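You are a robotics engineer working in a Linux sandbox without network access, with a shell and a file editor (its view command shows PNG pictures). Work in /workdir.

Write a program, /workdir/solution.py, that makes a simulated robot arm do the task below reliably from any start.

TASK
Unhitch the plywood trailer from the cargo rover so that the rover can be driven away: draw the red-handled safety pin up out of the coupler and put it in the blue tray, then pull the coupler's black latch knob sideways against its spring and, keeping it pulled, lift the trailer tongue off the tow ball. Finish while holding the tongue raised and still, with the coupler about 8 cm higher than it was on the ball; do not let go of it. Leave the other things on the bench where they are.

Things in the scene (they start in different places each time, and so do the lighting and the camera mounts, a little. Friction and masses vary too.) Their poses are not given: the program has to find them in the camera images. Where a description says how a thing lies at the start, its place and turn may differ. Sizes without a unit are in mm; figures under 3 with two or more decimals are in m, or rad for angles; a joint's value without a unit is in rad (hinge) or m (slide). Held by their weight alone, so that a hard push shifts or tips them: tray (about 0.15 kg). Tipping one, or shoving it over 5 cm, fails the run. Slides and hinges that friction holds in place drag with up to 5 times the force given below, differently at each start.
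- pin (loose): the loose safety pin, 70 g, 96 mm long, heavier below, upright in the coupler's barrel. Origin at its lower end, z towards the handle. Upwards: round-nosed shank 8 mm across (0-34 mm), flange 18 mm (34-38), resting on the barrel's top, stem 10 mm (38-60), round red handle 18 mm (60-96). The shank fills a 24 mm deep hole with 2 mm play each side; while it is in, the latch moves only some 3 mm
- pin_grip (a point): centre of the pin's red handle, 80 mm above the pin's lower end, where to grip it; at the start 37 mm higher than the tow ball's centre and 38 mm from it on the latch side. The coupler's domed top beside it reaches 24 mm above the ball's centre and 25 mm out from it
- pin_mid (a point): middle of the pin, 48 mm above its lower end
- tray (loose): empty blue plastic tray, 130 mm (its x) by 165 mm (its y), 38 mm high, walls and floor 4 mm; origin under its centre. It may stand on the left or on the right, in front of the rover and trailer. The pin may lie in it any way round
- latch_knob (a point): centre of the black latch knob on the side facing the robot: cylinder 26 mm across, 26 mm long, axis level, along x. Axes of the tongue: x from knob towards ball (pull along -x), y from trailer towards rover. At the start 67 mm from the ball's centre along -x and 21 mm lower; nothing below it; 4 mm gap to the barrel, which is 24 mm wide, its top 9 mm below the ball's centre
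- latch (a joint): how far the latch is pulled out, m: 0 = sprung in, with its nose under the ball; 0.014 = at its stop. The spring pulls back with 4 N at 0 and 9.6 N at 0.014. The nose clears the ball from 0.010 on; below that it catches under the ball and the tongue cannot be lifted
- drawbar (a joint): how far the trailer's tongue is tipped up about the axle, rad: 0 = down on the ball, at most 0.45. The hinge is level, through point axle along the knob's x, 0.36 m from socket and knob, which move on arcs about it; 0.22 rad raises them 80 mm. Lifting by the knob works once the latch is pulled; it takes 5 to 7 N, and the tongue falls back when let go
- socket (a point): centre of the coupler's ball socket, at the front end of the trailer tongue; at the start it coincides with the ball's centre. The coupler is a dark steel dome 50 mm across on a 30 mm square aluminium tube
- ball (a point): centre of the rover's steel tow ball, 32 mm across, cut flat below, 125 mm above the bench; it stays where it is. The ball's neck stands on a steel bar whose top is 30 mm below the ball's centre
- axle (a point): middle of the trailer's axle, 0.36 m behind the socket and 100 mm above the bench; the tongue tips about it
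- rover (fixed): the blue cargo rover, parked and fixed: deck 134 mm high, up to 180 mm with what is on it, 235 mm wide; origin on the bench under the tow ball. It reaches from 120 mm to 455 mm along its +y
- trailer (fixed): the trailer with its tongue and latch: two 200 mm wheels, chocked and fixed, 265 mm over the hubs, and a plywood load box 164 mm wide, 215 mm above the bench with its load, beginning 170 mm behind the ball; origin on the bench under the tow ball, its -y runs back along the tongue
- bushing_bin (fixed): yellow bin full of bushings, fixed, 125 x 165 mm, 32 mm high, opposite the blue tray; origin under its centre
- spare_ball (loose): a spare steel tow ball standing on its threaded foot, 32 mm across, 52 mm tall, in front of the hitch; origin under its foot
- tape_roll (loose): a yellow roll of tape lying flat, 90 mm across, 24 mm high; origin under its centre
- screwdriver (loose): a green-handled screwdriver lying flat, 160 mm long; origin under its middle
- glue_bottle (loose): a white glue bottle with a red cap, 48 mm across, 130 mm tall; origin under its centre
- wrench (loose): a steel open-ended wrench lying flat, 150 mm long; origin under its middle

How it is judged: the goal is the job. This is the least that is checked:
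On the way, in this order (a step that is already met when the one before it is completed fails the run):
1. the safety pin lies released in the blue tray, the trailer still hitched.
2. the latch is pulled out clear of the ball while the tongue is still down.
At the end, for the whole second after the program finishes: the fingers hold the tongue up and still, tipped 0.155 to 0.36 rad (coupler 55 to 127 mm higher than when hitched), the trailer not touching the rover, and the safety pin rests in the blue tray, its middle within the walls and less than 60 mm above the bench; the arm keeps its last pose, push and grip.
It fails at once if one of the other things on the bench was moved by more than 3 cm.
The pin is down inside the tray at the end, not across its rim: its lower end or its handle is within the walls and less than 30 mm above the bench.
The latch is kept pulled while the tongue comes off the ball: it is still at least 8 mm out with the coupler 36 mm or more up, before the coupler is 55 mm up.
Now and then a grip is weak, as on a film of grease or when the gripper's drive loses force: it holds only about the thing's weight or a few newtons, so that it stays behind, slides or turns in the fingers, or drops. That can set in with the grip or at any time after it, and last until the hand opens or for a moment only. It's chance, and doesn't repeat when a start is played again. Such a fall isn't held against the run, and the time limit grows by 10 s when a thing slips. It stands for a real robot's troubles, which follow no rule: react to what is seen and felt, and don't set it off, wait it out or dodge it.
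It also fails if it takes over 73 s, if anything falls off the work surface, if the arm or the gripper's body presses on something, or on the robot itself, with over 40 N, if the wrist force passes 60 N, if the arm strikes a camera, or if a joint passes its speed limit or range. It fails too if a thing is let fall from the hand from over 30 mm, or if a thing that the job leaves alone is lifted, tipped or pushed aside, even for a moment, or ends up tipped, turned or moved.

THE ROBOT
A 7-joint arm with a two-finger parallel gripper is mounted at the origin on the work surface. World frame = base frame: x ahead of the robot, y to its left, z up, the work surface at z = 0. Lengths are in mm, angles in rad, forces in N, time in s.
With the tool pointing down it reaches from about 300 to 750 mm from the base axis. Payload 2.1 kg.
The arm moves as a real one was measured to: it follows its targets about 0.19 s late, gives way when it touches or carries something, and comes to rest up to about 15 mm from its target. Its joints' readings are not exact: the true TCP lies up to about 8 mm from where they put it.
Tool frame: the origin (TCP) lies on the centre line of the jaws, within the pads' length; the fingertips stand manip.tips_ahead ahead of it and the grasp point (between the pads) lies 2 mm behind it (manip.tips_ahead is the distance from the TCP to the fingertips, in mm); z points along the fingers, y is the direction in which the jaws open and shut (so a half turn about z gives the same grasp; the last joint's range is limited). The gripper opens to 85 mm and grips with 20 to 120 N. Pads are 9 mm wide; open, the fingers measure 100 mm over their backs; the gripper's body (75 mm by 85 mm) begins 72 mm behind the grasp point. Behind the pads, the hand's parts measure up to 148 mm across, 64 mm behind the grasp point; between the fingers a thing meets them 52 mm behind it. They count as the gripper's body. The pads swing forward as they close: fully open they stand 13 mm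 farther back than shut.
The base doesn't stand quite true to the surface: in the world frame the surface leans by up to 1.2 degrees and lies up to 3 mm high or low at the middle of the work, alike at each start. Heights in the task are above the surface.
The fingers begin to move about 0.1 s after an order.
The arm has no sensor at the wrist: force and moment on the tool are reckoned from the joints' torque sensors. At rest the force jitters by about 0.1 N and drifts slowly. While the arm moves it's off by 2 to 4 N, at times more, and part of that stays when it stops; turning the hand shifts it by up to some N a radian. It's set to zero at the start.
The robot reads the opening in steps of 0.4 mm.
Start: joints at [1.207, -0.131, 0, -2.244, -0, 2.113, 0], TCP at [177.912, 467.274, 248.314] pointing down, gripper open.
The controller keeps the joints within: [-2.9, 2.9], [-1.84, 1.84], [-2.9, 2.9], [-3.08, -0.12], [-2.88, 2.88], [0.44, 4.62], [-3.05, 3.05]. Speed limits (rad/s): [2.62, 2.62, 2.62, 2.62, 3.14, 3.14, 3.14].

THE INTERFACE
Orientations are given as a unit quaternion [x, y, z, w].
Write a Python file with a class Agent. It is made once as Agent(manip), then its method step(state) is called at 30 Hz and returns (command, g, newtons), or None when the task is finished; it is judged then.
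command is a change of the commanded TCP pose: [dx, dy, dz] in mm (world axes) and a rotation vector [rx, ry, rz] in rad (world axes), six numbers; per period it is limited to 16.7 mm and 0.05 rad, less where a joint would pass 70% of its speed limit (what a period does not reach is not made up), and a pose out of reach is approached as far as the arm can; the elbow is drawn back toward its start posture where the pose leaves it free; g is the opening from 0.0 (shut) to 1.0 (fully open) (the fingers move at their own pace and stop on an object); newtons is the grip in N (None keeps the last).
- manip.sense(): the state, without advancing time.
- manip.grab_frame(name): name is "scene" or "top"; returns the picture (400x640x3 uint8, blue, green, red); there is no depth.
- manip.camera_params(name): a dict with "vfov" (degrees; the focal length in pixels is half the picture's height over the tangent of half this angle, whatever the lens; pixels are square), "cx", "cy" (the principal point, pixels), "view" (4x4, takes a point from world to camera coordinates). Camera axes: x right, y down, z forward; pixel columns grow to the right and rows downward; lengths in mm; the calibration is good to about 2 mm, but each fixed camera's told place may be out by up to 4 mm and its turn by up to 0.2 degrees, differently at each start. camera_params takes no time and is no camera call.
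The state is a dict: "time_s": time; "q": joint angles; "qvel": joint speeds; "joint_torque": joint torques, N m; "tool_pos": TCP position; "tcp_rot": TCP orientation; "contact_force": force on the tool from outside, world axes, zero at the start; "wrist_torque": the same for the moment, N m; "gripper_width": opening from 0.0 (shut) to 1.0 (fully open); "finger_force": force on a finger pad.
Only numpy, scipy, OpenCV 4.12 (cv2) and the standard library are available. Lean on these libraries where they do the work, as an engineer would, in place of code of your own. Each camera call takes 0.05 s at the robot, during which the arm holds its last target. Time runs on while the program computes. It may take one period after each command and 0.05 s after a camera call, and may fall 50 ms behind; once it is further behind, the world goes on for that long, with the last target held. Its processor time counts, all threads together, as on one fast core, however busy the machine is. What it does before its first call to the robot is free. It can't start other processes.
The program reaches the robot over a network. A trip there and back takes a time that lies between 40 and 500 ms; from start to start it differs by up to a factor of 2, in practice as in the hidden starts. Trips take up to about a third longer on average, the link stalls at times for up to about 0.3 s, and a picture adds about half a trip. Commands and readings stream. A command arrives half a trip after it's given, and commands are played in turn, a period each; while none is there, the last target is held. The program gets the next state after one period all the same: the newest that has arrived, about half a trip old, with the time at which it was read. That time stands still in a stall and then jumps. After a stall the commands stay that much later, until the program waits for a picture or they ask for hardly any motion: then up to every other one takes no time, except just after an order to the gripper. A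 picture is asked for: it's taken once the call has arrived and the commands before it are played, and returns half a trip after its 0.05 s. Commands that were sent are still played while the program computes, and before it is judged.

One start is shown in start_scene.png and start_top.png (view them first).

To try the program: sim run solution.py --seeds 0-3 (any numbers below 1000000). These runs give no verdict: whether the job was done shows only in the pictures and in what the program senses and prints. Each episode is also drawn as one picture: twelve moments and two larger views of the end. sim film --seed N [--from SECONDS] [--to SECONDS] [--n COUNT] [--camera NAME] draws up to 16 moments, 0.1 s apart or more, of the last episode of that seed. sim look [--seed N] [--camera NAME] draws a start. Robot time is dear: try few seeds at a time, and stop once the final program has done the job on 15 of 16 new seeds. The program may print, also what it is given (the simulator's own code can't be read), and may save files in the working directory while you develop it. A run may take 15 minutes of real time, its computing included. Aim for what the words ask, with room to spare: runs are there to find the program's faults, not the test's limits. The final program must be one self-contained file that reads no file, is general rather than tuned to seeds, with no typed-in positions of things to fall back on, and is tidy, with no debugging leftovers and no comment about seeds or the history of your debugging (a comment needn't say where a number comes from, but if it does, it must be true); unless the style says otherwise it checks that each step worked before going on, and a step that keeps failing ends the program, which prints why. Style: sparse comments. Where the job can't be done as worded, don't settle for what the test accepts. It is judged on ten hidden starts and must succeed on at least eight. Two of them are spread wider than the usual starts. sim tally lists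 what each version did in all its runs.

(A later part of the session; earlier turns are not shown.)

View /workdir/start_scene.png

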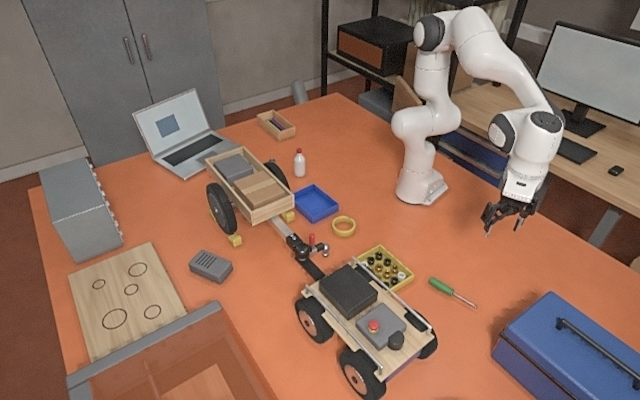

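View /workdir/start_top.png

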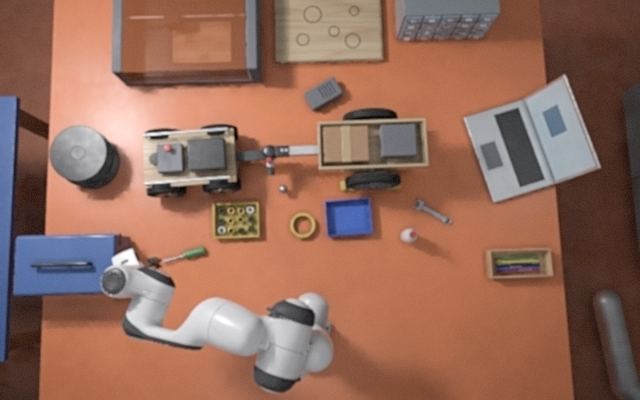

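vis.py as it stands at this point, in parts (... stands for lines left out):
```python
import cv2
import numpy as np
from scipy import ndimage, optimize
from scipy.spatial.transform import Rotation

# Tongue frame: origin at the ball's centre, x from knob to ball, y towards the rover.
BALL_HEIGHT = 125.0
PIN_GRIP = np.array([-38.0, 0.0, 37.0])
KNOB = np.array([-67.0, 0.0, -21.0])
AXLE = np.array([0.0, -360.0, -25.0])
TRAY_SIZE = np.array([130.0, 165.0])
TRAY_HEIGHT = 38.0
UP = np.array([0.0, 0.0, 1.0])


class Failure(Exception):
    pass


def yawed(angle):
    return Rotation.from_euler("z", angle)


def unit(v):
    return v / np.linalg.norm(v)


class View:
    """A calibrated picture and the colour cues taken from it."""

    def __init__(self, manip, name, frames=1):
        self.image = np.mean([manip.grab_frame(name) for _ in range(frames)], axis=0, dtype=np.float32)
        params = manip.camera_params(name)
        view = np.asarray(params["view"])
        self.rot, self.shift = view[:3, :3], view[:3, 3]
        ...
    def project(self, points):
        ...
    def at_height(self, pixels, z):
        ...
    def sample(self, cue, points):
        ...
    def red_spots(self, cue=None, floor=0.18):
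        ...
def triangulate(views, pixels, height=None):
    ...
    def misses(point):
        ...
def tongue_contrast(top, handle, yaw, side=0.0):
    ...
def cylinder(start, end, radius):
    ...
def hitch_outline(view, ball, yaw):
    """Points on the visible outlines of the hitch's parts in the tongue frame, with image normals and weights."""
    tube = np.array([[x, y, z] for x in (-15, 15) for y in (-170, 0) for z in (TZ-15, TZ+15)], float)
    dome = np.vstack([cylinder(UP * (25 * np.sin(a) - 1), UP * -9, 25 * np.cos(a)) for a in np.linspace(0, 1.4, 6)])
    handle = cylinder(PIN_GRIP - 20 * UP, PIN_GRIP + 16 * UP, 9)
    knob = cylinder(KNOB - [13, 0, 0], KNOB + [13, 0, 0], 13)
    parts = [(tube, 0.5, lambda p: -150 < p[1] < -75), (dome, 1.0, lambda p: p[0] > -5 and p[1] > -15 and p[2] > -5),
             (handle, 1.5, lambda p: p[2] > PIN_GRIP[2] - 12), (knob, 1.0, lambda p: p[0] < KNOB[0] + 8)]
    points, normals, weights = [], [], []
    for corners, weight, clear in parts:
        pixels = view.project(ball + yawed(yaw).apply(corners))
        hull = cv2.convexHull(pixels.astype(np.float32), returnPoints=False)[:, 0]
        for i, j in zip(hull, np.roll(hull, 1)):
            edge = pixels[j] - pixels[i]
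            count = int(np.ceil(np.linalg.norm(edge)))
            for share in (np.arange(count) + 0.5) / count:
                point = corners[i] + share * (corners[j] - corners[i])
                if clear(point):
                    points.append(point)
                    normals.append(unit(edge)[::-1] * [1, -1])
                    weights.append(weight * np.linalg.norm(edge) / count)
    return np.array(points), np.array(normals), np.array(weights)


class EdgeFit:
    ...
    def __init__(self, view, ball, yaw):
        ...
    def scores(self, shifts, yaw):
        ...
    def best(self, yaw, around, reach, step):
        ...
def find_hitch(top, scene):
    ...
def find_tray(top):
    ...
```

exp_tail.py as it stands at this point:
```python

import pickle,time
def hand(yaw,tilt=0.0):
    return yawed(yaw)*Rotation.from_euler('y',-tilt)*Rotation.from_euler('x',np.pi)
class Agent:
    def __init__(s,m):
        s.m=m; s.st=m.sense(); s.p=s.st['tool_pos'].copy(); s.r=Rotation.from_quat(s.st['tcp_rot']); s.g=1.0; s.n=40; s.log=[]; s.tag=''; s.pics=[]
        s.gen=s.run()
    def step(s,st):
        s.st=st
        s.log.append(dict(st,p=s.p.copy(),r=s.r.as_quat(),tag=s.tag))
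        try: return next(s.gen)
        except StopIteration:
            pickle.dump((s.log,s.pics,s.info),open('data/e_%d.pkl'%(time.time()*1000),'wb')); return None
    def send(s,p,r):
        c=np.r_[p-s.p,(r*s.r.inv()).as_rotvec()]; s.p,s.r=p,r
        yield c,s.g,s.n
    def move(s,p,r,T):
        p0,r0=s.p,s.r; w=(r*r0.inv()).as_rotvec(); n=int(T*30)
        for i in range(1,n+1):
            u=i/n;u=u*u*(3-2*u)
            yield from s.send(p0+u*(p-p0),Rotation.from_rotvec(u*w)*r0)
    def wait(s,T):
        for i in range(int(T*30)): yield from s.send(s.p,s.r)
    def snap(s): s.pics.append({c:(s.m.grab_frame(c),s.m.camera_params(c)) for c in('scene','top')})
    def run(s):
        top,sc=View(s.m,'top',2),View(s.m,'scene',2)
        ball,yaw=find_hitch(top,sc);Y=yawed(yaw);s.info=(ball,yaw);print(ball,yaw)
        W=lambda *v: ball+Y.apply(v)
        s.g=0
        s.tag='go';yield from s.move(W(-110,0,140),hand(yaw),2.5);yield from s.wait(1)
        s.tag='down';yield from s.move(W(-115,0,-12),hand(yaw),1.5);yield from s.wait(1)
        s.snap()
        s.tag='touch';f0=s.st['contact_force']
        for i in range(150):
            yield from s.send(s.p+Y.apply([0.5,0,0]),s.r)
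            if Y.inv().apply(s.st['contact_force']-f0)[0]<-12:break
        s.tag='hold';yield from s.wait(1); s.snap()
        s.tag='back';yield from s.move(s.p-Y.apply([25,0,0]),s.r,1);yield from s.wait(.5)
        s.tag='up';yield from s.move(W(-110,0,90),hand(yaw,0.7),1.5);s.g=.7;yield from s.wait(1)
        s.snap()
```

```bash
cd /workdir; python3 - <<'E'
import re
s=open('vis.py').read()
s=s.replace("(TZ-15, TZ+15)","(-15, 15)").replace("TZ=0\n","\n")
s=re.sub(r"    global DBG.*\n","",s); s=re.sub(r" +print\('tray'.*\n","",s)
s=s.replace("import cv2\n",'"""Unhitch the trailer: put the safety pin in the tray, pull the latch and hold the tongue up."""\nfrom collections import deque\n\nimport cv2\n',1)
open('vis.py','w').write(s)
E
cat > arm.py <<'E'


def hand(yaw, tilt=0.0):
    """Fingers down with the jaws across the heading, then tilted to point along the heading."""
    return yawed(yaw) * Rotation.from_euler("y", -tilt) * Rotation.from_euler("x", np.pi)


class Arm:
    """Motions as generators that yield one command per period.

    The commanded pose is the goal plus a trim, which takes up the soft arm's sag and friction.
    """

    DT = 1 / 30
    LAG = 11

    def __init__(self, state):
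        self.states = deque([state], maxlen=60)
        self.goal, self.goal_rot = self.pos, self.rot
        self.sent, self.sent_rot = self.pos, self.rot
        self.goals = deque([(self.goal, self.goal_rot)] * 16, maxlen=16)
        self.trim, self.trim_rot = np.zeros(3), np.zeros(3)
        self.opening, self.newtons = 85.0, 40.0
        self.holding = None

    @property
    def pos(self):
        return np.array(self.states[-1]["tool_pos"], float)

    @property
    def rot(self):
        return Rotation.from_quat(self.states[-1]["tcp_rot"])

    @property
    def width(self):
        return 85.0 * self.states[-1]["gripper_width"]

    @property
    def force(self):
        return np.mean([state["contact_force"] for state in list(self.states)[-3:]], axis=0)

    @property
    def time(self):
        return self.states[-1]["time_s"]

    @property
    def fresh(self):
        return len(self.states) > 1 and self.time > self.states[-2]["time_s"]

    def rate(self, key, span=0.2):
        old = next((s for s in reversed(self.states) if self.time - s["time_s"] >= span), self.states[0])
        return (np.asarray(self.states[-1][key]) - old[key]) / max(self.time - old["time_s"], span)

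    @property
    def speed(self):
        return np.linalg.norm(self.rate("tool_pos"))

    def tick(self, track=False):
        self.goals.append((self.goal, self.goal_rot))
        if track and self.fresh:
            then, then_rot = self.goals[-self.LAG]
            turning = (self.goal_rot * self.goals[0][1].inv()).magnitude()
            if np.linalg.norm(self.goal - self.goals[0][0]) < 15 and turning < 0.05:
                self.trim = self.trim + 2.0 * self.DT * np.clip(then - self.pos, -8, 8)
                self.trim_rot = self.trim_rot + 0.7 * self.DT * (then_rot * self.rot.inv()).as_rotvec()
        pos, rot = self.goal + self.trim, Rotation.from_rotvec(self.trim_rot) * self.goal_rot
        step, turn = limited(pos - self.sent, 14.0), limited((rot * self.sent_rot.inv()).as_rotvec(), 0.045)
        self.sent, self.sent_rot = self.sent + step, Rotation.from_rotvec(turn) * self.sent_rot
        yield np.concatenate([step, turn]), self.opening / 85.0, self.newtons
        if self.holding and self.width < self.holding - 4:
            self.holding = None
            raise Slip("the fingers lost their hold")
        if np.linalg.norm(self.force) > 38:
            raise Blocked("the hand is pressing on something")

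    def wait(self, seconds):
        for _ in range(round(seconds / self.DT)):
            yield from self.tick()

    def move(self, pos, rot=None, speed=220.0):
        start, start_rot = self.goal, self.goal_rot
        turn = np.zeros(3) if rot is None else (rot * start_rot.inv()).as_rotvec()
        seconds = max(np.linalg.norm(pos - start) / speed, np.linalg.norm(turn) / 0.85, 0.35)
        for u in np.linspace(0, 1, int(seconds / self.DT) + 2)[1:]:
            share = u * u * (3 - 2 * u)
            self.goal = start + share * (pos - start)
            self.goal_rot = Rotation.from_rotvec(share * turn) * start_rot
            yield from self.tick()

    def settle(self, tolerance=2.5, timeout=2.0):
        for _ in range(round(timeout / self.DT)):
            yield from self.tick(track=True)
            if np.linalg.norm(self.pos - self.goal) < tolerance and self.speed < 6 * tolerance:
                return
        if np.linalg.norm(self.pos - self.goal) > tolerance + 8:
            raise Blocked("the arm does not reach its goal")

    def touch(self, direction, reach, speed=25.0, newtons=4.0):
        """Creep until something stops the hand; returns where, or None after the whole reach."""
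        start, rest = self.pos, self.force
        for _ in range(round((reach + 40) / speed / self.DT)):
            self.goal = self.goal + direction * speed * self.DT
            yield from self.tick()
            push = (rest - self.force) @ direction
            if push > newtons and self.rate("tool_pos", 0.13) @ direction < 0.25 * speed or push > 3 * newtons:
                self.goal = self.goal + direction * ((self.pos - self.goal) @ direction)
                return self.pos
            if (self.pos - start) @ direction > reach:
                break
        self.goal = self.goal + direction * ((self.pos - self.goal) @ direction)
        return None

    def fingers(self, opening, newtons=None):
        """Order an opening and wait until the fingers have come to rest."""
        self.holding = None
        self.opening, self.newtons = opening, newtons or self.newtons
        before = self.width
        for count in range(60):
            yield from self.tick()
            started = abs(self.width - before) > 2 or count > 25
            if started and abs(self.rate("gripper_width", 0.12)) < 0.05:
                return

    def grip(self, least, most, newtons):
        yield from self.fingers(0.0, newtons)
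        if not least < self.width < most:
            raise Slip(f"the fingers shut to {self.width:.1f} mm")
        self.holding = self.width
E
cat > agent.py <<'E'


class Agent:
    def __init__(self, manip):
        self.manip = manip
        self.tips = manip.tips_ahead
        self.arm = Arm(manip.sense())
        self.home = self.arm.pos, self.arm.rot
        self.script = self.run()

    def step(self, state):
        self.arm.states.append(state)
        try:
            return next(self.script)
        except StopIteration:
            return None
        except Failure as reason:
            print(f"Giving up: {reason}")
            return None

    def run(self):
        self.first_look = self.look(frames=2)
        self.seen_ball, self.yaw = find_hitch(*self.first_look)
        self.tray, self.tray_yaw = find_tray(self.first_look[0])
        self.ball, self.axes = self.seen_ball, yawed(self.yaw).as_matrix()
        self.knob_down = None
        yield from self.feel_knob_end()
        yield from self.draw_pin()
        yield from self.lay_pin_in_tray()
        yield from self.arm.move(self.at(KNOB + [0, 0, 130]), hand(self.yaw))
        self.look()
        yield from self.raise_tongue()

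    def look(self, frames=1):
        return [View(self.manip, name, frames) for name in ("top", "scene")]

    def at(self, point):
        return self.ball + self.axes @ point

    def feel_knob_end(self):
        """Correct the hitch's place along the latch by touching the knob's end with shut fingers."""
        arm = self.arm
        arm.opening = 0.0
        contact = KNOB + [-KNOB_RADIUS - PAD_WIDTH / 2, 0, self.tips - 5]
        yield from arm.move(self.at(contact + [-24, 0, 130]), hand(self.yaw), speed=260)
        yield from arm.move(self.at(contact + [-22, 0, 0]), speed=160)
        yield from arm.settle(4.0)
        found = yield from arm.touch(self.axes[:, 0], 42)
        if found is None:
            raise Failure("the latch knob is not where it was seen")
        self.ball = self.ball + self.axes[:, 0] * ((found - self.at(contact)) @ self.axes[:, 0])
        yield from arm.move(self.at(contact + [-14, 0, 0]))
        yield from arm.move(self.at(contact + [-14, 0, 60]))

    def draw_pin(self):
        """Grip the upright pin with the hand tilted, so that it can later be laid down nearly flat."""
        arm = self.arm
        handle = self.at(PIN_GRIP)
        self.pin_tilt = np.interp(np.hypot(*handle[:2]), [470, 540], [0.5, 0.78])
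        arm.opening = 60.0
        yield from arm.move(self.at(PIN_GRIP + [-20, 0, 45]), hand(self.yaw, self.pin_tilt))
        yield from arm.move(handle - 2 * UP, speed=80)
        yield from arm.settle(2.0)
        yield from arm.grip(14, 22, 60)
        arm.goal = arm.pos
        yield from arm.move(arm.goal + 75 * UP, speed=60)
        yield from arm.settle(8.0)

    def lay_pin_in_tray(self):
        arm = self.arm
        heading = self.tray_yaw - np.pi / 2
        rot = hand(heading, -0.26)
        spot = self.tray + yawed(heading).apply([30, -12, 0])
        height = max(arm.goal[2], 230)
        yield from arm.move(np.array([*spot[:2], height]), rot, speed=180)
        yield from arm.move(spot + 115 * UP, speed=150)
        yield from arm.settle(4.0)
        yield from arm.touch(-UP, 100, speed=35, newtons=3.0)
        yield from arm.fingers(40.0)
        yield from arm.move(np.array([*arm.goal[:2], 250]))

    def raise_tongue(self):
        yield from self.grip_knob()
        yield from self.pull_and_lift()

    def grip_knob(self):
        """Feel for the knob's top, since after a fall the tongue may rest higher, then grip the knob."""
        arm = self.arm
        arm.opening = 0.0
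        above = KNOB + [0, 0, KNOB_RADIUS + self.tips]
        yield from arm.move(self.at(above + [0, 0, 16 if self.knob_down is None else 60]), hand(self.yaw), speed=150)
        yield from arm.settle(3.0)
        found = yield from arm.touch(-UP, arm.pos[2] - self.at(above)[2] + 18)
        if found is None:
            raise Failure("the latch knob is not where it was felt before")
        level = found[2] - KNOB_RADIUS - self.tips
        if self.knob_down is None:
            self.knob_down = level
        yield from arm.move(arm.goal + 6 * UP)
        yield from arm.fingers(55.0)
        pos, rot = self.knob_pose(level - self.knob_down)
        yield from arm.move(pos, rot, speed=70)
        yield from arm.settle(2.0)
        self.rest_force = arm.force
        yield from arm.grip(22, 30, 80)

    def knob_pose(self, rise):
        """The hand's pose on the knob with the tongue tipped up by this rise."""
        tip = Rotation.from_rotvec(self.axes[:, 0] * np.arcsin(rise / -AXLE[1]))
        knob = np.array([*self.at(KNOB + [2, 0, 0])[:2], self.knob_down - 3])
        axle = self.at(AXLE)
        return axle + tip.apply(knob - axle), tip * hand(self.yaw)

    def load(self):
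        return (self.arm.force - self.rest_force) @ self.axes

    def press(self, wanted, axes):
        """Steer the load on the hand towards the wanted one, along the chosen axes of the tongue."""
        if self.arm.fresh:
            speed = np.clip([4.0, 1.5, 2.0] * (self.load() - wanted), -35, 35) * axes
            self.arm.trim = self.arm.trim + self.axes @ speed * Arm.DT

    def pull_and_lift(self):
        arm = self.arm
        gripped = arm.pos

        def travel():
            return (gripped - arm.pos) @ self.axes[:, 0]

        for _ in range(150):
            self.press([PULL, 0, 1.5], [1, 1, 1])
            yield from arm.tick()
            if travel() > 22:
                raise Slip("the knob slid in the fingers")
            if self.load()[0] > PULL - 3 and travel() > 11.5 and abs(arm.rate("tool_pos") @ self.axes[:, 0]) < 3:
                break
        else:
            raise Slip(f"the latch came out only {travel():.0f} mm")
        pulled = travel()
        floor = self.knob_pose(0.0)[0][2]
        start = arm.goal[2] - floor
        for count in range(240):
            u = min(count / 70, 1.0)
            arm.goal, arm.goal_rot = self.knob_pose(start + (RISE - start) * u * u * (3 - 2 * u))
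            behind = arm.goals[-Arm.LAG][0][2] - arm.pos[2]
            if arm.fresh:
                arm.trim = arm.trim + UP * 1.5 * Arm.DT * np.clip(behind, -15, 15)
            self.press([PULL, 0, 0], [0.6, 1, 0])
            yield from arm.tick()
            if abs(travel() - pulled) > 8:
                raise Slip("the knob slid in the fingers")
            if self.load()[2] < -25:
                raise Slip("the tongue is caught")
            if u == 1.0 and abs(arm.pos[2] - floor - RISE) < 5:
                break
        else:
            raise Slip("the tongue did not come up")
        for count in range(90):
            yield from arm.tick()
            if count > 12 and np.linalg.norm(arm.rate("tool_pos", 0.3)) < 1.5:
                break
E
python3 - <<'E'
s=open('/workdir/vis.py').read()
s=s.replace('''class Failure(Exception):
    pass
''','''class Failure(Exception):
    pass


class Slip(Failure):
    pass


class Blocked(Failure):
    pass
''').replace('''def unit(v):
    return v / np.linalg.norm(v)
''','''def unit(v):
    return v / np.linalg.norm(v)


def limited(v, length):
    return v * min(1.0, length / (np.linalg.norm(v) + 1e-12))
''').replace("UP = np","KNOB_RADIUS = 13.0\nPAD_WIDTH = 9.0\nPULL = 16.0\nRISE = 80.0\nUP = np")
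open('/workdir/vis.py','w').write(s)
E
cat > dev.py <<'E'


import pickle,time,os
_A=Agent
class Agent(_A):
    def __init__(s,m):
        s.log=[];s.pics=[];super().__init__(m)
    def look(s,frames=1):
        v=super().look(frames);s.pics.append((s.arm.time,{n:(x.image.astype(np.uint8),s.manip.camera_params(n)) for n,x in zip(('top','scene'),v)}));return v
    def step(s,st):
        try:o=super().step(st)
        except Exception:
            import traceback;traceback.print_exc();o=None
        g=s.script;names=[]
        while g is not None and getattr(g,'gi_frame',None):names.append(g.gi_code.co_name);g=g.gi_yieldfrom
        tag='/'.join(n for n in names[1:] if n!='tick')
        a=s.arm;s.log.append(dict(st,p=a.sent.copy(),goal=a.goal.copy(),r=a.sent_rot.as_quat(),tag=tag))
        if o is None:
            f='data/e_%d.pkl'%(time.time()*1000)
            print(f,'ball',s.ball.round(1),'dx',((s.ball-s.seen_ball)@s.axes).round(1),'yaw %.1f'%np.degrees(s.yaw),'tray',s.tray.round(),'dz',None if s.knob_down is None else round(s.knob_down-s.ball[2]+21,1),'end',((a.pos-s.ball)@s.axes).round(1),'w %.1f'%a.width)
            pickle.dump((s.log,s.pics,(s.ball,s.yaw)),open(f,'wb'))
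        return o
E
cat > pl.py <<'E'
import pickle,glob,sys,numpy as np
from scipy.spatial.transform import Rotation as R
np.set_printoptions(precision=1,suppress=True,linewidth=200,floatmode='fixed')
f=sys.argv[1]
f=sorted(glob.glob('data/e_*'))[int(f)] if len(f)<4 else glob.glob('data/e_*%s*'%f)[0]
log,pics,(ball,yaw)=pickle.load(open(f,'rb'))
t0,t1=(float(sys.argv[3]),float(sys.argv[4])) if len(sys.argv)>3 else (0,999)
Y=R.from_euler('z',-yaw)
F=lambda v:' '.join('%.1f'%x for x in v)
for l in log[::int(sys.argv[2])]:
  if t0<=l['time_s']<=t1:
    print('%5.2f %s'%(l['time_s'],l['tag'][-24:]),'|',F(Y.apply(l['tool_pos']-ball)),'|g',F(Y.apply(l['tool_pos']-l['goal'])),'|c',F(Y.apply(l['tool_pos']-l['p'])),'|F',F(Y.apply(l['contact_force'])),'|w %.1f %.0f'%(l['gripper_width']*85,l['finger_force']))
E
cat > b.sh <<'E'
cat vis.py arm.py agent.py > solution.py; cat solution.py dev.py > trial.py
E
sh b.sh; sim run trial.py --seeds 0-1; python3 pl.py -1 6
```

```text
seed 0: ran (39.01 s, 0.23 s of it while the program computed)
  peaks (forces smoothed over 0.04 s; joint_speed as a share of its limit): {'wrist_N': 18.38, 'joint_speed': 0.69}
  printed:
    data/e_1799227081544.pkl ball [6.161e+02 2.000e-01 1.266e+02] dx [ 1. -0.  0.] yaw -7.3 tray [424. -94.   0.] dz 2.1 end [-77.2 -15.7  60.3] w 22.6
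seed 1: ran (37.85 s, 0.12 s of it while the program computed)
  peaks (forces smoothed over 0.04 s; joint_speed as a share of its limit): {'wrist_N': 20.63, 'joint_speed': 0.69}
  printed:
    data/e_1799227081031.pkl ball [620.5 145.2 124.7] dx [ 0.8 -0.   0. ] yaw -2.1 tray [357. 227.   0.] dz 3.4 end [-78.8 -17.1  61.4] w 22.3
seed 0 drawn, picture: /workdir/pics/film_8_0.png
seed 1 drawn, picture: /workdir/pics/film_8_1.png
2 run
 0.00 feel_knob_end/move | -493.6 408.1 122.6 |g -0.3 0.3 0.0 |c -0.3 0.3 0.0 |F 0.0 0.0 0.0 |w 84.9 0
 1.34 feel_knob_end/move | -493.5 408.1 122.6 |g -12.4 13.2 0.0 |c -12.4 13.2 0.0 |F 0.2 -0.2 -0.1 |w 84.9 0
 1.55 feel_knob_end/move | -492.2 407.8 122.6 |g -38.5 42.1 0.1 |c -38.5 42.1 0.1 |F -0.7 0.0 -0.2 |w 64.1 0
 1.73 feel_knob_end/move | -479.8 401.6 121.6 |g -65.5 77.7 -0.6 |c -65.5 77.7 -0.6 |F -0.8 1.6 -1.1 |w 37.0 0
 1.93 feel_knob_end/move | -449.7 376.4 120.0 |g -82.9 102.9 -2.1 |c -82.9 102.9 -2.1 |F 0.4 1.6 -0.7 |w 6.8 0
 2.15 feel_knob_end/move | -402.6 330.7 120.5 |g -87.8 112.6 -1.3 |c -87.8 112.6 -1.3 |F 1.0 1.3 -1.3 |w 0.0 0
 2.35 feel_knob_end/move | -352.2 277.5 121.4 |g -90.4 115.6 -0.3 |c -90.4 115.6 -0.3 |F 3.3 -1.0 -1.8 |w 0.0 0
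 2.54 feel_knob_end/move | -302.3 221.4 121.9 |g -90.6 112.8 0.5 |c -90.6 112.8 0.5 |F 3.6 -1.2 -0.4 |w 0.0 0
 2.75 feel_knob_end/move | -252.4 158.4 121.2 |g -84.6 96.4 -0.0 |c -84.6 96.4 -0.0 |F 5.3 -2.7 -0.7 |w 0.0 0
 2.95 feel_knob_end/move | -211.7 102.3 123.3 |g -77.8 76.3 2.2 |c -77.8 76.3 2.2 |F 6.6 -3.5 0.5 |w 0.0 0
 3.15 feel_knob_end/move | -172.0 54.5 125.9 |g -58.4 50.1 4.9 |c -58.4 50.1 4.9 |F 6.9 -5.9 -1.0 |w 0.0 0
 3.34 feel_knob_end/move | -140.6 19.4 125.5 |g -31.1 19.4 6.8 |c -31.1 19.4 6.8 |F 6.8 -6.1 -0.4 |w 0.0 0
 3.55 feel_knob_end/move | -118.6 -1.3 123.3 |g -9.6 -1.3 33.7 |c -9.6 -1.3 33.7 |F 6.5 -5.9 -0.6 |w 0.0 0
 3.75 feel_knob_end/move | -113.0 -5.6 117.9 |g -4.7 -5.6 73.6 |c -4.7 -5.6 73.6 |F 6.5 -6.5 -1.0 |w 0.0 0
 3.95 feel_knob_end/move | -108.9 -2.2 95.0 |g -1.2 -2.2 90.5 |c -1.2 -2.2 90.5 |F 6.6 -6.6 1.1 |w 0.0 0
 4.14 feel_knob_end/settle | -108.3 -0.8 50.7 |g -0.8 -0.8 59.7 |c -0.8 -0.8 59.7 |F 7.6 -6.6 0.1 |w 0.0 0
 4.36 feel_knob_end/settle | -109.4 -1.5 5.2 |g -2.0 -1.5 14.2 |c -2.0 -1.5 14.2 |F 6.8 -7.2 -2.7 |w 0.0 0
 4.55 feel_knob_end/settle | -109.6 -2.6 -10.0 |g -2.1 -2.6 -1.0 |c -2.7 -3.2 -0.7 |F 7.6 -7.0 -0.5 |w 0.0 0
 4.75 feel_knob_end/touch | -109.2 -2.7 -10.3 |g -4.2 -2.7 -1.3 |c -5.2 -3.9 -1.3 |F 7.2 -7.3 0.2 |w 0.0 0
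 4.92 feel_knob_end/touch | -108.7 -2.3 -10.4 |g -8.7 -2.3 -1.4 |c -9.7 -3.4 -1.4 |F 7.1 -7.1 -0.3 |w 0.0 0
 5.14 feel_knob_end/touch | -106.9 -1.5 -9.2 |g -11.9 -1.5 -0.2 |c -12.9 -2.7 -0.2 |F 6.7 -7.5 -1.0 |w 0.0 0
 5.35 feel_knob_end/touch | -102.6 -1.6 -6.3 |g -12.6 -1.6 2.7 |c -13.6 -2.7 2.7 |F 6.6 -6.9 -0.6 |w 0.0 0
 5.55 feel_knob_end/touch | -97.7 -1.7 -5.0 |g -12.8 -1.7 4.0 |c -13.7 -2.9 4.0 |F 6.9 -7.2 -0.4 |w 0.0 0
 5.73 feel_knob_end/touch | -92.8 -1.7 -5.3 |g -12.8 -1.7 3.7 |c -13.8 -2.9 3.7 |F 7.2 -7.6 -0.1 |w 0.0 0
 5.95 feel_knob_end/touch | -86.7 -1.6 -5.8 |g -11.7 -1.6 3.2 |c -12.7 -2.8 3.2 |F 7.4 -7.2 -0.9 |w 0.0 0
 6.13 feel_knob_end/touch | -84.5 -1.6 -6.0 |g -14.5 -1.6 3.0 |c -15.5 -2.8 3.0 |F 2.6 -7.0 1.2 |w 0.0 2
 6.35 feel_knob_end/move | -84.3 -1.7 -6.0 |g 8.1 -1.7 3.0 |c 7.2 -2.8 3.0 |F 1.1 -6.7 2.2 |w 0.0 3
 6.54 feel_knob_end/move | -84.6 -1.6 -6.2 |g 13.9 -1.6 1.4 |c 12.9 -2.7 1.4 |F 3.6 -7.7 3.7 |w 0.0 2
 6.75 feel_knob_end/move | -88.1 -0.6 -8.5 |g 10.4 -0.6 -41.5 |c 9.4 -1.8 -41.5 |F 7.7 -6.0 -0.6 |w 0.0 0
 6.94 draw_pin/move | -91.3 1.1 -8.2 |g 6.6 1.1 -59.6 |c 5.7 -0.1 -59.6 |F 6.9 -6.2 -2.3 |w 0.0 0
 7.13 draw_pin/move | -90.1 2.9 19.2 |g 0.4 2.9 -37.9 |c -0.6 1.7 -37.9 |F 6.9 -6.0 -0.8 |w 0.0 0
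 7.33 draw_pin/move | -86.7 4.1 51.7 |g -8.4 4.1 -14.8 |c -9.4 2.9 -14.8 |F 7.5 -7.5 -0.4 |w 20.7 0
 7.53 draw_pin/move | -71.6 2.7 59.6 |g -5.5 2.7 -16.2 |c -6.5 1.5 -16.2 |F 8.6 -6.0 1.5 |w 50.5 0
 7.75 draw_pin/move | -54.9 0.7 65.8 |g 3.7 0.7 -15.8 |c 2.8 -0.5 -15.8 |F 7.2 -6.1 2.4 |w 60.0 0
 7.94 draw_pin/move | -55.9 1.2 71.7 |g -0.0 1.2 -5.5 |c -1.0 0.0 -5.5 |F 6.2 -6.8 3.1 |w 60.0 0
 8.14 draw_pin/move | -59.6 1.0 75.2 |g -11.6 1.0 16.7 |c -12.5 -0.1 16.7 |F 6.2 -5.8 4.8 |w 60.0 0
 8.34 draw_pin/move | -61.5 -3.2 73.1 |g -21.5 -3.2 33.2 |c -22.4 -4.3 33.2 |F 5.8 -6.8 6.7 |w 60.0 0
 8.55 draw_pin/settle | -59.0 -1.4 61.4 |g -21.0 -1.4 26.4 |c -22.0 -2.6 26.4 |F 5.4 -6.2 5.9 |w 60.0 0
 8.75 draw_pin/settle | -50.9 -2.4 43.5 |g -12.9 -2.4 8.5 |c -14.4 -3.7 9.0 |F 6.1 -6.4 4.7 |w 60.0 0
 8.93 draw_pin/settle | -45.0 -1.4 34.5 |g -7.0 -1.4 -0.5 |c -11.6 -3.5 0.9 |F 5.7 -6.8 5.0 |w 60.0 0
 9.15 draw_pin/settle | -43.0 -0.4 33.1 |g -5.0 -0.4 -1.9 |c -11.8 -2.7 -1.2 |F 5.1 -7.5 5.4 |w 60.0 0
 9.35 draw_pin/settle | -41.2 -0.1 33.6 |g -3.2 -0.1 -1.4 |c -11.6 -2.4 -1.4 |F 5.7 -7.1 5.6 |w 60.0 0
 9.55 draw_pin/settle | -38.9 -1.2 34.1 |g -0.9 -1.2 -0.9 |c -10.0 -3.7 -1.2 |F 5.4 -7.2 5.0 |w 60.0 0
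 9.75 draw_pin/grip/fingers | -37.1 -1.6 34.5 |g 0.9 -1.6 -0.5 |c -8.2 -4.4 -1.0 |F 5.3 -8.1 5.1 |w 60.0 0
 9.93 draw_pin/grip/fingers | -36.2 -0.4 34.8 |g 1.8 -0.4 -0.2 |c -7.3 -3.2 -0.6 |F 5.3 -8.2 6.0 |w 60.0 0
10.15 draw_pin/grip/fingers | -35.8 0.9 35.2 |g 2.2 0.9 0.2 |c -7.0 -1.9 -0.3 |F 5.6 -7.8 5.9 |w 32.8 0
10.35 draw_pin/grip/fingers | -36.0 -4.1 36.5 |g 2.0 -4.1 1.5 |c -7.2 -6.9 1.1 |F 3.4 -10.2 6.4 |w 15.1 59
10.54 draw_pin/move | -35.9 -4.2 36.4 |g 0.0 -0.1 -3.6 |c -9.2 -2.9 -4.1 |F 2.9 -9.6 8.0 |w 15.1 60
10.72 draw_pin/move | -35.8 -4.4 36.5 |g 0.1 -0.3 -15.1 |c -9.0 -3.1 -15.6 |F 2.4 -8.5 7.6 |w 15.1 60
10.95 draw_pin/move | -35.4 -4.4 36.8 |g 0.5 -0.3 -31.2 |c -8.6 -3.1 -31.7 |F -0.3 -9.0 5.3 |w 15.1 60
11.14 draw_pin/move | -33.2 -4.4 39.9 |g 2.7 -0.3 -45.7 |c -6.4 -3.1 -46.2 |F 3.9 -7.9 3.5 |w 15.1 59
11.35 draw_pin/move | -29.6 -3.5 52.9 |g 6.4 0.6 -47.8 |c -2.8 -2.2 -48.3 |F 0.0 -7.7 2.0 |w 15.1 59
11.53 draw_pin/move | -29.2 -3.1 67.1 |g 6.7 1.0 -42.9 |c -2.4 -1.8 -43.4 |F 0.4 -6.9 2.8 |w 15.1 59
11.75 draw_pin/settle | -24.0 -1.6 89.9 |g 11.9 2.5 -21.5 |c 2.7 -0.3 -22.0 |F 3.2 -6.9 3.8 |w 15.1 59
11.94 draw_pin/settle | -25.7 -0.9 99.5 |g 10.2 3.2 -11.9 |c 3.7 1.3 -15.1 |F 5.8 -6.1 3.7 |w 15.1 59
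12.15 draw_pin/settle | -24.5 -3.3 105.7 |g 11.4 0.8 -5.7 |c 8.0 -0.4 -11.8 |F 6.9 -6.8 3.7 |w 15.1 60
12.35 draw_pin/settle | -25.6 -4.6 107.4 |g 10.3 -0.5 -4.0 |c 10.1 -1.9 -11.9 |F 6.0 -6.2 3.9 |w 15.1 59
12.55 lay_pin_in_tray/move | -28.4 -3.6 109.8 |g 7.7 0.6 -1.6 |c 10.2 -0.9 -10.5 |F 6.7 -6.4 4.2 |w 15.1 59
12.74 lay_pin_in_tray/move | -31.5 -3.4 112.0 |g 9.7 5.7 0.6 |c 12.2 4.2 -8.3 |F 6.6 -6.0 4.3 |w 15.1 59
12.95 lay_pin_in_tray/move | -34.4 -5.5 113.1 |g 18.3 14.6 1.7 |c 20.8 13.1 -7.2 |F 6.6 -6.5 4.2 |w 15.1 59
13.15 lay_pin_in_tray/move | -36.3 -10.2 115.0 |g 32.8 25.5 3.6 |c 35.3 24.0 -5.3 |F 7.1 -6.6 4.4 |w 15.1 60
13.34 lay_pin_in_tray/move | -45.6 -24.3 114.1 |g 43.3 30.2 2.7 |c 45.8 28.7 -6.2 |F 5.3 -8.1 4.3 |w 15.1 60
13.53 lay_pin_in_tray/move | -62.9 -40.8 113.8 |g 47.3 34.0 2.5 |c 49.9 32.5 -6.4 |F 6.5 -8.0 3.2 |w 15.1 60
13.74 lay_pin_in_tray/move | -89.2 -62.0 112.2 |g 42.6 33.4 0.8 |c 45.1 31.9 -8.1 |F 7.8 -10.8 2.2 |w 15.1 60
13.95 lay_pin_in_tray/move | -116.7 -83.7 111.1 |g 35.3 30.8 -0.3 |c 37.8 29.3 -9.2 |F 4.7 -12.5 1.2 |w 15.1 60
14.14 lay_pin_in_tray/move | -138.8 -101.0 111.6 |g 30.3 29.7 0.2 |c 32.8 28.2 -8.7 |F 5.6 -12.9 -0.7 |w 15.1 60
14.35 lay_pin_in_tray/move | -160.8 -120.4 112.4 |g 20.7 22.3 1.0 |c 23.2 20.8 -7.9 |F 5.1 -14.6 -2.2 |w 15.1 60
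14.55 lay_pin_in_tray/move | -178.8 -135.2 114.7 |g 9.0 13.4 3.3 |c 11.5 11.9 -5.6 |F 2.6 -15.9 -3.1 |w 15.1 60
14.75 lay_pin_in_tray/move | -191.0 -145.8 115.2 |g -2.7 3.2 12.3 |c -0.2 1.7 3.4 |F 2.3 -15.8 -4.3 |w 15.1 60
14.95 lay_pin_in_tray/move | -195.5 -151.7 114.2 |g -7.2 -2.6 46.2 |c -4.7 -4.1 37.3 |F 2.3 -15.6 -3.9 |w 15.1 60
15.13 lay_pin_in_tray/move | -196.1 -151.5 108.5 |g -7.8 -2.5 83.8 |c -5.3 -4.0 74.9 |F 0.8 -16.2 -2.4 |w 15.1 60
15.34 lay_pin_in_tray/move | -195.3 -148.6 80.5 |g -7.0 0.5 87.3 |c -4.5 -1.0 78.4 |F 1.5 -15.9 -3.5 |w 15.1 60
15.55 lay_pin_in_tray/settle | -196.1 -146.9 34.1 |g -7.8 2.1 45.8 |c -5.3 0.6 36.9 |F 1.3 -16.5 -4.9 |w 15.1 60
15.75 lay_pin_in_tray/settle | -198.0 -147.1 0.8 |g -9.7 2.0 12.4 |c -7.2 0.5 3.5 |F 2.5 -15.2 -4.8 |w 15.1 60
15.95 lay_pin_in_tray/settle | -199.0 -147.4 -8.2 |g -10.7 1.7 3.5 |c -11.6 1.0 -3.3 |F 0.7 -14.6 -4.4 |w 15.1 60
16.14 lay_pin_in_tray/settle | -198.4 -148.0 -7.9 |g -10.1 1.1 3.8 |c -14.2 1.0 -1.5 |F 0.6 -14.7 -4.1 |w 15.1 60
16.35 lay_pin_in_tray/settle | -195.6 -147.4 -7.2 |g -7.4 1.7 4.4 |c -14.7 2.2 0.8 |F -0.2 -15.4 -3.6 |w 15.1 60
16.55 lay_pin_in_tray/settle | -192.0 -146.3 -7.1 |g -3.7 2.7 4.5 |c -13.3 4.1 2.7 |F 0.8 -14.9 -4.1 |w 15.1 60
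16.75 lay_pin_in_tray/settle | -188.4 -145.3 -8.3 |g -0.1 3.8 3.4 |c -10.4 6.5 3.1 |F 0.2 -14.9 -4.4 |w 15.1 59
16.94 lay_pin_in_tray/settle | -186.1 -145.8 -10.1 |g 2.2 3.3 1.6 |c -7.6 7.5 2.3 |F 1.1 -15.8 -4.4 |w 15.1 59
17.12 lay_pin_in_tray/touch | -185.2 -146.9 -11.7 |g 3.1 2.2 4.6 |c -6.3 6.8 5.4 |F 1.3 -15.5 -3.3 |w 15.1 59
17.34 lay_pin_in_tray/touch | -185.4 -148.7 -13.3 |g 2.9 0.4 10.1 |c -6.5 5.0 10.9 |F 1.3 -15.9 -3.8 |w 15.1 59
17.55 lay_pin_in_tray/touch | -185.1 -149.7 -15.8 |g 3.2 -0.6 14.5 |c -6.2 4.0 15.3 |F 1.0 -16.9 -4.1 |w 15.1 59
17.75 lay_pin_in_tray/touch | -185.3 -151.1 -22.5 |g 3.0 -2.0 14.8 |c -6.4 2.5 15.7 |F 0.1 -15.8 -4.0 |w 15.1 59
17.94 lay_pin_in_tray/touch | -185.7 -152.2 -29.8 |g 2.6 -3.2 14.5 |c -6.8 1.4 15.4 |F 1.2 -15.6 -3.5 |w 15.1 59
18.15 lay_pin_in_tray/touch | -186.1 -153.3 -37.1 |g 2.2 -4.2 14.2 |c -7.2 0.3 15.0 |F 1.9 -15.5 -3.0 |w 15.1 59
18.35 lay_pin_in_tray/touch | -186.0 -153.4 -43.9 |g 2.3 -4.4 14.5 |c -7.1 0.2 15.3 |F 1.4 -16.8 -3.6 |w 15.1 59
18.55 lay_pin_in_tray/touch | -185.8 -153.4 -50.8 |g 2.5 -4.3 14.6 |c -6.9 0.2 15.4 |F 1.5 -16.3 -2.3 |w 15.1 59
18.75 lay_pin_in_tray/touch | -185.9 -153.4 -57.4 |g 2.4 -4.3 14.9 |c -7.0 0.2 15.8 |F 0.7 -16.2 -3.5 |w 15.1 59
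18.95 lay_pin_in_tray/touch | -185.7 -153.4 -63.8 |g 2.6 -4.3 15.5 |c -6.8 0.3 16.4 |F 2.0 -16.7 -3.5 |w 15.1 59
19.13 lay_pin_in_tray/touch | -185.9 -153.3 -70.2 |g 2.4 -4.2 16.2 |c -7.0 0.4 17.0 |F 2.1 -16.2 -3.3 |w 15.1 59
19.35 lay_pin_in_tray/touch | -186.2 -153.2 -77.8 |g 2.1 -4.1 15.5 |c -7.3 0.4 16.3 |F 0.8 -16.2 -4.0 |w 15.1 59
19.54 lay_pin_in_tray/touch | -186.0 -153.6 -82.6 |g 2.2 -4.6 17.7 |c -7.2 0.0 18.5 |F 1.0 -16.7 1.3 |w 15.1 59
19.75 lay_pin_in_tray/fingers | -185.7 -154.5 -84.7 |g 2.5 -5.4 -0.9 |c -6.9 -0.8 -0.1 |F 0.4 -16.7 3.6 |w 15.1 59
19.94 lay_pin_in_tray/fingers | -184.8 -155.3 -88.1 |g 3.5 -6.3 -4.4 |c -5.9 -1.7 -3.5 |F 0.1 -17.5 5.5 |w 15.1 58
20.15 lay_pin_in_tray/fingers | -183.7 -154.8 -89.4 |g 4.6 -5.7 -5.6 |c -4.8 -1.1 -4.8 |F 1.4 -15.2 -2.0 |w 33.2 0
20.32 lay_pin_in_tray/fingers | -182.8 -153.1 -89.1 |g 5.4 -4.0 -5.3 |c -4.0 0.6 -4.5 |F 1.3 -15.6 -2.5 |w 40.0 0
20.55 lay_pin_in_tray/move | -182.8 -152.9 -89.0 |g 5.5 -3.8 -28.2 |c -3.9 0.8 -27.4 |F 1.4 -16.1 -2.7 |w 40.0 0
20.75 lay_pin_in_tray/move | -182.7 -152.9 -89.0 |g 5.6 -3.9 -82.3 |c -3.8 0.7 -81.4 |F 1.5 -15.9 -2.6 |w 40.0 0
20.95 lay_pin_in_tray/move | -179.9 -154.6 -81.6 |g 8.3 -5.5 -138.1 |c -1.0 -0.9 -137.3 |F 0.8 -15.6 -5.1 |w 40.0 0
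21.15 lay_pin_in_tray/move | -174.8 -152.8 -40.4 |g 13.5 -3.7 -147.4 |c 4.1 0.9 -146.6 |F 1.6 -15.9 -4.1 |w 40.0 0
21.33 move | -171.0 -151.9 22.2 |g 17.1 -3.0 -101.2 |c 7.7 1.6 -100.3 |F 1.5 -15.6 -2.7 |w 40.0 0
21.55 move | -172.9 -151.8 91.1 |g 9.8 -9.6 -31.6 |c 0.4 -5.0 -30.7 |F 1.7 -15.5 -2.6 |w 40.0 0
21.74 move | -175.1 -151.9 120.7 |g -4.5 -24.6 -0.6 |c -13.9 -20.0 0.3 |F 1.3 -15.2 -2.2 |w 40.0 0
21.92 move | -176.4 -151.6 121.2 |g -22.6 -45.0 2.0 |c -32.0 -40.4 2.8 |F 1.4 -16.1 -2.3 |w 40.0 0
22.13 move | -170.4 -138.8 119.1 |g -36.0 -56.0 2.1 |c -45.4 -51.4 2.9 |F 1.6 -16.6 -3.2 |w 40.0 0
22.35 move | -154.4 -116.2 118.0 |g -40.1 -58.1 3.4 |c -49.5 -53.5 4.3 |F 3.3 -15.1 -1.7 |w 40.0 0
22.54 move | -138.2 -94.8 115.9 |g -42.7 -59.8 3.5 |c -52.1 -55.3 4.3 |F 5.1 -14.2 -2.1 |w 40.0 0
22.73 move | -125.0 -80.5 113.7 |g -44.9 -64.5 3.1 |c -54.3 -59.9 4.0 |F 5.5 -14.3 -2.7 |w 40.0 0
22.95 move | -103.8 -53.0 111.9 |g -33.9 -49.4 2.6 |c -43.3 -44.8 3.4 |F 6.9 -11.6 -0.8 |w 40.0 0
23.14 se_tongue/grip_knob/move | -87.2 -30.3 109.4 |g -20.2 -30.3 1.3 |c -29.6 -25.8 2.1 |F 7.9 -9.5 -1.8 |w 40.0 0
24.06 se_tongue/grip_knob/move | -61.8 -3.1 105.4 |g 5.2 -3.1 27.4 |c -4.2 1.4 28.3 |F 6.9 -8.2 -1.6 |w 40.0 0
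24.32 se_tongue/grip_knob/move | -62.1 -3.3 103.5 |g 4.9 -3.3 66.7 |c -4.5 1.3 67.5 |F 7.3 -8.2 -1.0 |w 16.6 0
24.50 _tongue/grip_knob/settle | -62.8 -3.5 99.7 |g 4.2 -3.5 74.7 |c -5.2 1.1 75.5 |F 6.9 -8.0 -0.2 |w 0.0 0
24.73 _tongue/grip_knob/settle | -61.5 -4.2 75.3 |g 5.5 -4.2 50.3 |c -3.9 0.4 51.1 |F 5.6 -7.0 0.9 |w 0.0 0
24.91 _tongue/grip_knob/settle | -62.3 -4.8 36.3 |g 4.7 -4.8 11.3 |c -3.4 -1.5 14.2 |F 6.6 -6.9 -1.6 |w 0.0 0
25.12 _tongue/grip_knob/settle | -63.5 -5.0 18.9 |g 3.5 -5.0 -6.1 |c -3.0 -3.6 -4.0 |F 7.7 -7.3 -2.1 |w 0.0 0
25.32 _tongue/grip_knob/settle | -62.7 -4.6 19.3 |g 4.3 -4.6 -5.7 |c -0.7 -5.1 -5.9 |F 7.1 -6.9 -1.6 |w 0.0 0
25.52 _tongue/grip_knob/settle | -59.9 -3.6 19.4 |g 7.1 -3.6 -5.6 |c 4.0 -5.5 -7.7 |F 7.1 -7.1 -1.0 |w 0.0 0
25.69 _tongue/grip_knob/settle | -59.0 -2.8 18.7 |g 8.0 -2.8 -6.3 |c 8.1 -5.9 -10.8 |F 7.3 -7.4 -0.6 |w 0.0 0
25.78 _tongue/grip_knob/settle | -59.1 -2.5 19.3 |g 7.9 -2.5 -5.7 |c 9.0 -6.0 -11.1 |F 7.3 -7.2 -0.2 |w 0.0 0
26.11 _tongue/grip_knob/settle | -61.8 -1.1 23.2 |g 5.2 -1.1 -1.8 |c 8.3 -5.1 -8.0 |F 8.0 -7.3 0.1 |w 0.0 0
26.32 _tongue/grip_knob/settle | -64.9 -0.1 25.6 |g 2.1 -0.1 0.6 |c 6.5 -4.3 -5.8 |F 7.4 -7.7 -1.1 |w 0.0 0
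26.52 e_tongue/grip_knob/touch | -66.9 -0.1 27.0 |g 0.1 -0.1 4.5 |c 4.8 -4.3 -1.6 |F 7.2 -7.7 -0.9 |w 0.0 0
26.72 e_tongue/grip_knob/touch | -68.4 0.5 27.2 |g -1.4 0.5 9.7 |c 3.3 -3.7 3.6 |F 7.2 -8.0 -1.3 |w 0.0 0
26.92 e_tongue/grip_knob/touch | -69.8 0.5 27.2 |g -2.8 0.5 14.7 |c 1.9 -3.8 8.6 |F 7.4 -8.3 -1.1 |w 0.0 0
26.92 e_tongue/grip_knob/touch | -69.8 0.5 27.2 |g -2.8 0.5 19.7 |c 1.9 -3.8 13.6 |F 7.4 -8.3 -1.1 |w 0.0 0
27.32 e_tongue/grip_knob/touch | -72.4 0.0 21.7 |g -5.4 0.0 19.2 |c -0.8 -4.2 13.1 |F 8.1 -7.1 -1.1 |w 0.0 0
27.52 e_tongue/grip_knob/touch | -73.9 -0.2 18.6 |g -6.9 -0.2 21.1 |c -2.2 -4.4 15.0 |F 8.1 -6.7 -0.2 |w 0.0 0
27.72 e_tongue/grip_knob/touch | -74.8 -0.3 15.0 |g -7.8 -0.3 22.5 |c -3.1 -4.5 16.4 |F 7.6 -6.7 -0.5 |w 0.0 0
27.91 e_tongue/grip_knob/touch | -74.9 -0.3 11.1 |g -7.9 -0.3 23.6 |c -3.2 -4.5 17.5 |F 3.2 -6.9 8.2 |w -0.0 4
28.12 se_tongue/grip_knob/move | -75.0 -0.3 11.1 |g -8.0 -0.3 -2.6 |c -3.3 -4.5 -8.7 |F 4.2 -7.0 6.4 |w -0.0 3
28.32 se_tongue/grip_knob/move | -75.0 -0.3 10.9 |g -8.0 -0.3 -6.2 |c -3.3 -4.5 -12.3 |F 2.8 -7.1 10.2 |w -0.0 5
28.42 tongue/grip_knob/fingers | -75.0 -0.3 10.9 |g -8.0 -0.3 -6.3 |c -3.3 -4.5 -12.3 |F 2.3 -7.1 12.0 |w -0.0 6
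28.70 tongue/grip_knob/fingers | -73.5 -0.0 13.9 |g -6.5 -0.0 -3.2 |c -1.8 -4.3 -9.3 |F 7.3 -6.4 -0.9 |w 0.0 0
28.92 tongue/grip_knob/fingers | -72.3 0.1 16.7 |g -5.3 0.1 -0.5 |c -0.7 -4.1 -6.6 |F 6.9 -6.3 -0.9 |w 15.8 0
29.12 tongue/grip_knob/fingers | -72.2 0.2 17.1 |g -5.2 0.2 -0.1 |c -0.5 -4.1 -6.1 |F 6.9 -6.3 -0.6 |w 46.8 0
29.32 tongue/grip_knob/fingers | -72.2 0.2 17.1 |g -5.2 0.2 -0.1 |c -0.5 -4.1 -6.2 |F 7.0 -6.4 -0.8 |w 55.1 0
29.50 se_tongue/grip_knob/move | -72.2 0.2 17.1 |g -5.8 0.2 11.1 |c -1.1 -4.1 5.0 |F 7.0 -6.3 -0.8 |w 55.1 0
29.72 se_tongue/grip_knob/move | -72.2 0.1 17.1 |g -6.8 0.1 30.8 |c -2.1 -4.1 24.7 |F 6.9 -6.5 -1.0 |w 55.1 0
29.91 _tongue/grip_knob/settle | -72.2 0.1 17.1 |g -7.2 0.1 38.9 |c -2.5 -4.1 32.8 |F 6.9 -6.3 -1.1 |w 55.1 0
30.11 _tongue/grip_knob/settle | -73.3 -0.0 13.6 |g -8.3 -0.0 35.5 |c -3.7 -4.3 29.4 |F 7.3 -7.0 0.4 |w 55.1 0
30.15 _tongue/grip_knob/settle | -73.6 -0.0 11.1 |g -8.6 -0.0 33.0 |c -5.0 -4.3 28.0 |F 7.6 -6.4 0.9 |w 55.1 0
30.52 _tongue/grip_knob/settle | -74.3 -0.0 -16.4 |g -9.3 -0.0 5.4 |c -8.9 -4.2 3.3 |F 8.4 -6.9 -0.6 |w 55.1 0
30.72 _tongue/grip_knob/settle | -73.9 -0.2 -17.3 |g -8.9 -0.2 4.5 |c -11.7 -4.4 4.3 |F 7.9 -6.7 0.2 |w 55.1 0
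30.92 _tongue/grip_knob/settle | -72.7 -0.3 -17.6 |g -7.7 -0.3 4.3 |c -13.7 -4.5 5.8 |F 7.6 -7.1 0.6 |w 55.1 0
31.08 _tongue/grip_knob/settle | -71.6 -0.4 -19.4 |g -6.6 -0.4 2.5 |c -15.4 -4.8 5.3 |F 7.5 -7.1 0.3 |w 55.1 0
31.31 _tongue/grip_knob/settle | -69.2 -0.1 -21.7 |g -4.2 -0.1 0.2 |c -15.1 -4.6 3.4 |F 8.3 -6.9 -0.3 |w 55.1 0
31.51 _tongue/grip_knob/settle | -66.3 0.3 -23.2 |g -1.3 0.3 -1.3 |c -13.2 -4.1 1.6 |F 7.5 -6.9 -0.1 |w 55.1 0
31.69 _tongue/grip_knob/settle | -64.0 0.6 -23.9 |g 1.0 0.6 -2.1 |c -10.9 -3.6 0.1 |F 7.4 -6.8 -0.3 |w 55.1 0
31.82 e/grip_knob/grip/fingers | -62.9 0.8 -24.1 |g 2.1 0.8 -2.3 |c -9.3 -3.2 -0.5 |F 7.3 -7.0 0.2 |w 55.1 0
32.11 e/grip_knob/grip/fingers | -61.6 1.0 -23.7 |g 3.4 1.0 -1.9 |c -8.1 -3.1 -0.1 |F 7.6 -6.9 -0.1 |w 55.1 0
32.32 e/grip_knob/grip/fingers | -61.6 1.0 -23.7 |g 3.4 1.0 -1.8 |c -8.1 -3.1 -0.1 |F 7.5 -6.9 -0.1 |w 49.0 0
32.52 e/grip_knob/grip/fingers | -60.3 -5.9 -22.3 |g 4.7 -5.9 -0.4 |c -6.8 -10.0 1.3 |F 4.2 -10.5 -6.1 |w 22.6 79
32.72 ise_tongue/pull_and_lift | -60.4 -5.9 -22.4 |g 4.6 -5.9 -0.6 |c -3.4 -9.5 1.2 |F 4.8 -10.6 2.4 |w 22.6 81
32.92 ise_tongue/pull_and_lift | -60.4 -5.9 -22.5 |g 4.6 -5.9 -0.6 |c 3.6 -8.5 0.9 |F 4.6 -10.5 2.2 |w 22.6 81
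33.12 ise_tongue/pull_and_lift | -60.5 -5.9 -22.5 |g 4.5 -5.9 -0.6 |c 10.6 -7.5 0.6 |F 5.3 -10.2 3.2 |w 22.6 81
33.32 ise_tongue/pull_and_lift | -60.7 -6.0 -22.5 |g 4.3 -6.0 -0.7 |c 17.4 -6.6 0.3 |F 8.8 -10.0 1.9 |w 22.6 80
33.52 ise_tongue/pull_and_lift | -60.7 -5.9 -22.5 |g 4.3 -5.9 -0.7 |c 24.3 -5.7 0.4 |F 11.5 -9.6 0.6 |w 22.6 80
33.72 ise_tongue/pull_and_lift | -63.3 -6.1 -22.6 |g 1.7 -6.1 -0.8 |c 28.7 -5.4 0.8 |F 13.2 -7.3 -0.2 |w 22.6 80
33.91 ise_tongue/pull_and_lift | -67.0 -6.0 -22.7 |g -2.0 -6.0 -0.9 |c 32.1 -5.3 1.4 |F 14.7 -7.7 0.5 |w 22.6 80
34.11 ise_tongue/pull_and_lift | -70.6 -6.0 -22.9 |g -5.6 -6.0 -1.0 |c 34.8 -5.1 2.0 |F 15.9 -7.0 -0.1 |w 22.6 80
34.32 ise_tongue/pull_and_lift | -74.4 -6.0 -23.0 |g -9.4 -6.0 -1.1 |c 36.3 -5.1 2.7 |F 17.9 -6.9 -0.9 |w 22.6 80
34.39 ise_tongue/pull_and_lift | -74.9 -5.9 -23.0 |g -9.9 -5.9 -1.2 |c 37.2 -5.0 3.4 |F 19.4 -7.8 0.6 |w 22.6 80
34.71 ise_tongue/pull_and_lift | -75.0 -5.8 -23.1 |g -10.0 -5.8 -1.9 |c 37.5 -4.6 2.3 |F 23.3 -8.3 -1.6 |w 22.6 80
34.89 ise_tongue/pull_and_lift | -75.0 -5.8 -23.1 |g -10.0 -5.7 -5.6 |c 37.3 -4.1 -1.7 |F 23.9 -8.5 -1.5 |w 22.6 80
35.11 ise_tongue/pull_and_lift | -75.0 -5.9 -23.0 |g -10.0 -5.6 -11.8 |c 36.8 -3.6 -8.4 |F 24.7 -7.8 -3.2 |w 22.6 80
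35.32 ise_tongue/pull_and_lift | -74.9 -5.8 -22.7 |g -9.9 -5.2 -19.6 |c 36.3 -2.9 -17.5 |F 23.8 -7.8 -4.6 |w 22.6 79
35.52 ise_tongue/pull_and_lift | -74.9 -5.9 -19.3 |g -9.9 -4.5 -25.6 |c 36.4 -1.9 -26.0 |F 21.7 -8.0 -5.0 |w 22.6 80
35.72 ise_tongue/pull_and_lift | -75.1 -6.1 -11.9 |g -10.1 -3.7 -28.3 |c 37.3 -0.9 -31.7 |F 20.5 -6.8 -4.7 |w 22.6 79
35.92 ise_tongue/pull_and_lift | -75.4 -6.6 -0.4 |g -10.4 -2.9 -27.0 |c 38.3 -0.2 -33.4 |F 21.2 -6.8 -4.5 |w 22.6 79
36.12 ise_tongue/pull_and_lift | -75.8 -7.7 12.8 |g -10.8 -2.5 -23.5 |c 38.5 0.1 -32.0 |F 23.6 -5.7 -4.6 |w 22.6 79
36.30 ise_tongue/pull_and_lift | -76.2 -9.1 24.9 |g -11.2 -2.3 -20.0 |c 37.6 -0.3 -29.6 |F 24.3 -4.7 -6.3 |w 22.6 79
36.52 ise_tongue/pull_and_lift | -76.6 -11.1 38.0 |g -11.6 -2.8 -13.8 |c 36.9 -1.4 -23.8 |F 24.2 -5.2 -6.3 |w 22.6 79
36.72 ise_tongue/pull_and_lift | -76.9 -12.9 47.4 |g -11.9 -3.6 -9.0 |c 36.3 -2.6 -18.7 |F 23.4 -5.5 -5.8 |w 22.6 79
36.92 ise_tongue/pull_and_lift | -77.1 -14.4 54.6 |g -12.1 -4.7 -3.5 |c 35.8 -4.1 -12.8 |F 24.7 -5.4 -5.7 |w 22.6 79
37.09 ise_tongue/pull_and_lift | -77.2 -15.2 58.3 |g -12.2 -5.5 0.2 |c 35.7 -5.0 -9.1 |F 24.4 -5.8 -5.9 |w 22.6 79
37.33 ise_tongue/pull_and_lift | -77.2 -15.7 60.3 |g -12.2 -6.0 2.2 |c 35.6 -5.4 -7.1 |F 24.4 -6.9 -5.4 |w 22.6 79
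37.52 ise_tongue/pull_and_lift | -77.2 -15.7 60.3 |g -12.2 -6.0 2.2 |c 35.6 -5.4 -7.1 |F 24.5 -6.9 -5.4 |w 22.6 79
```

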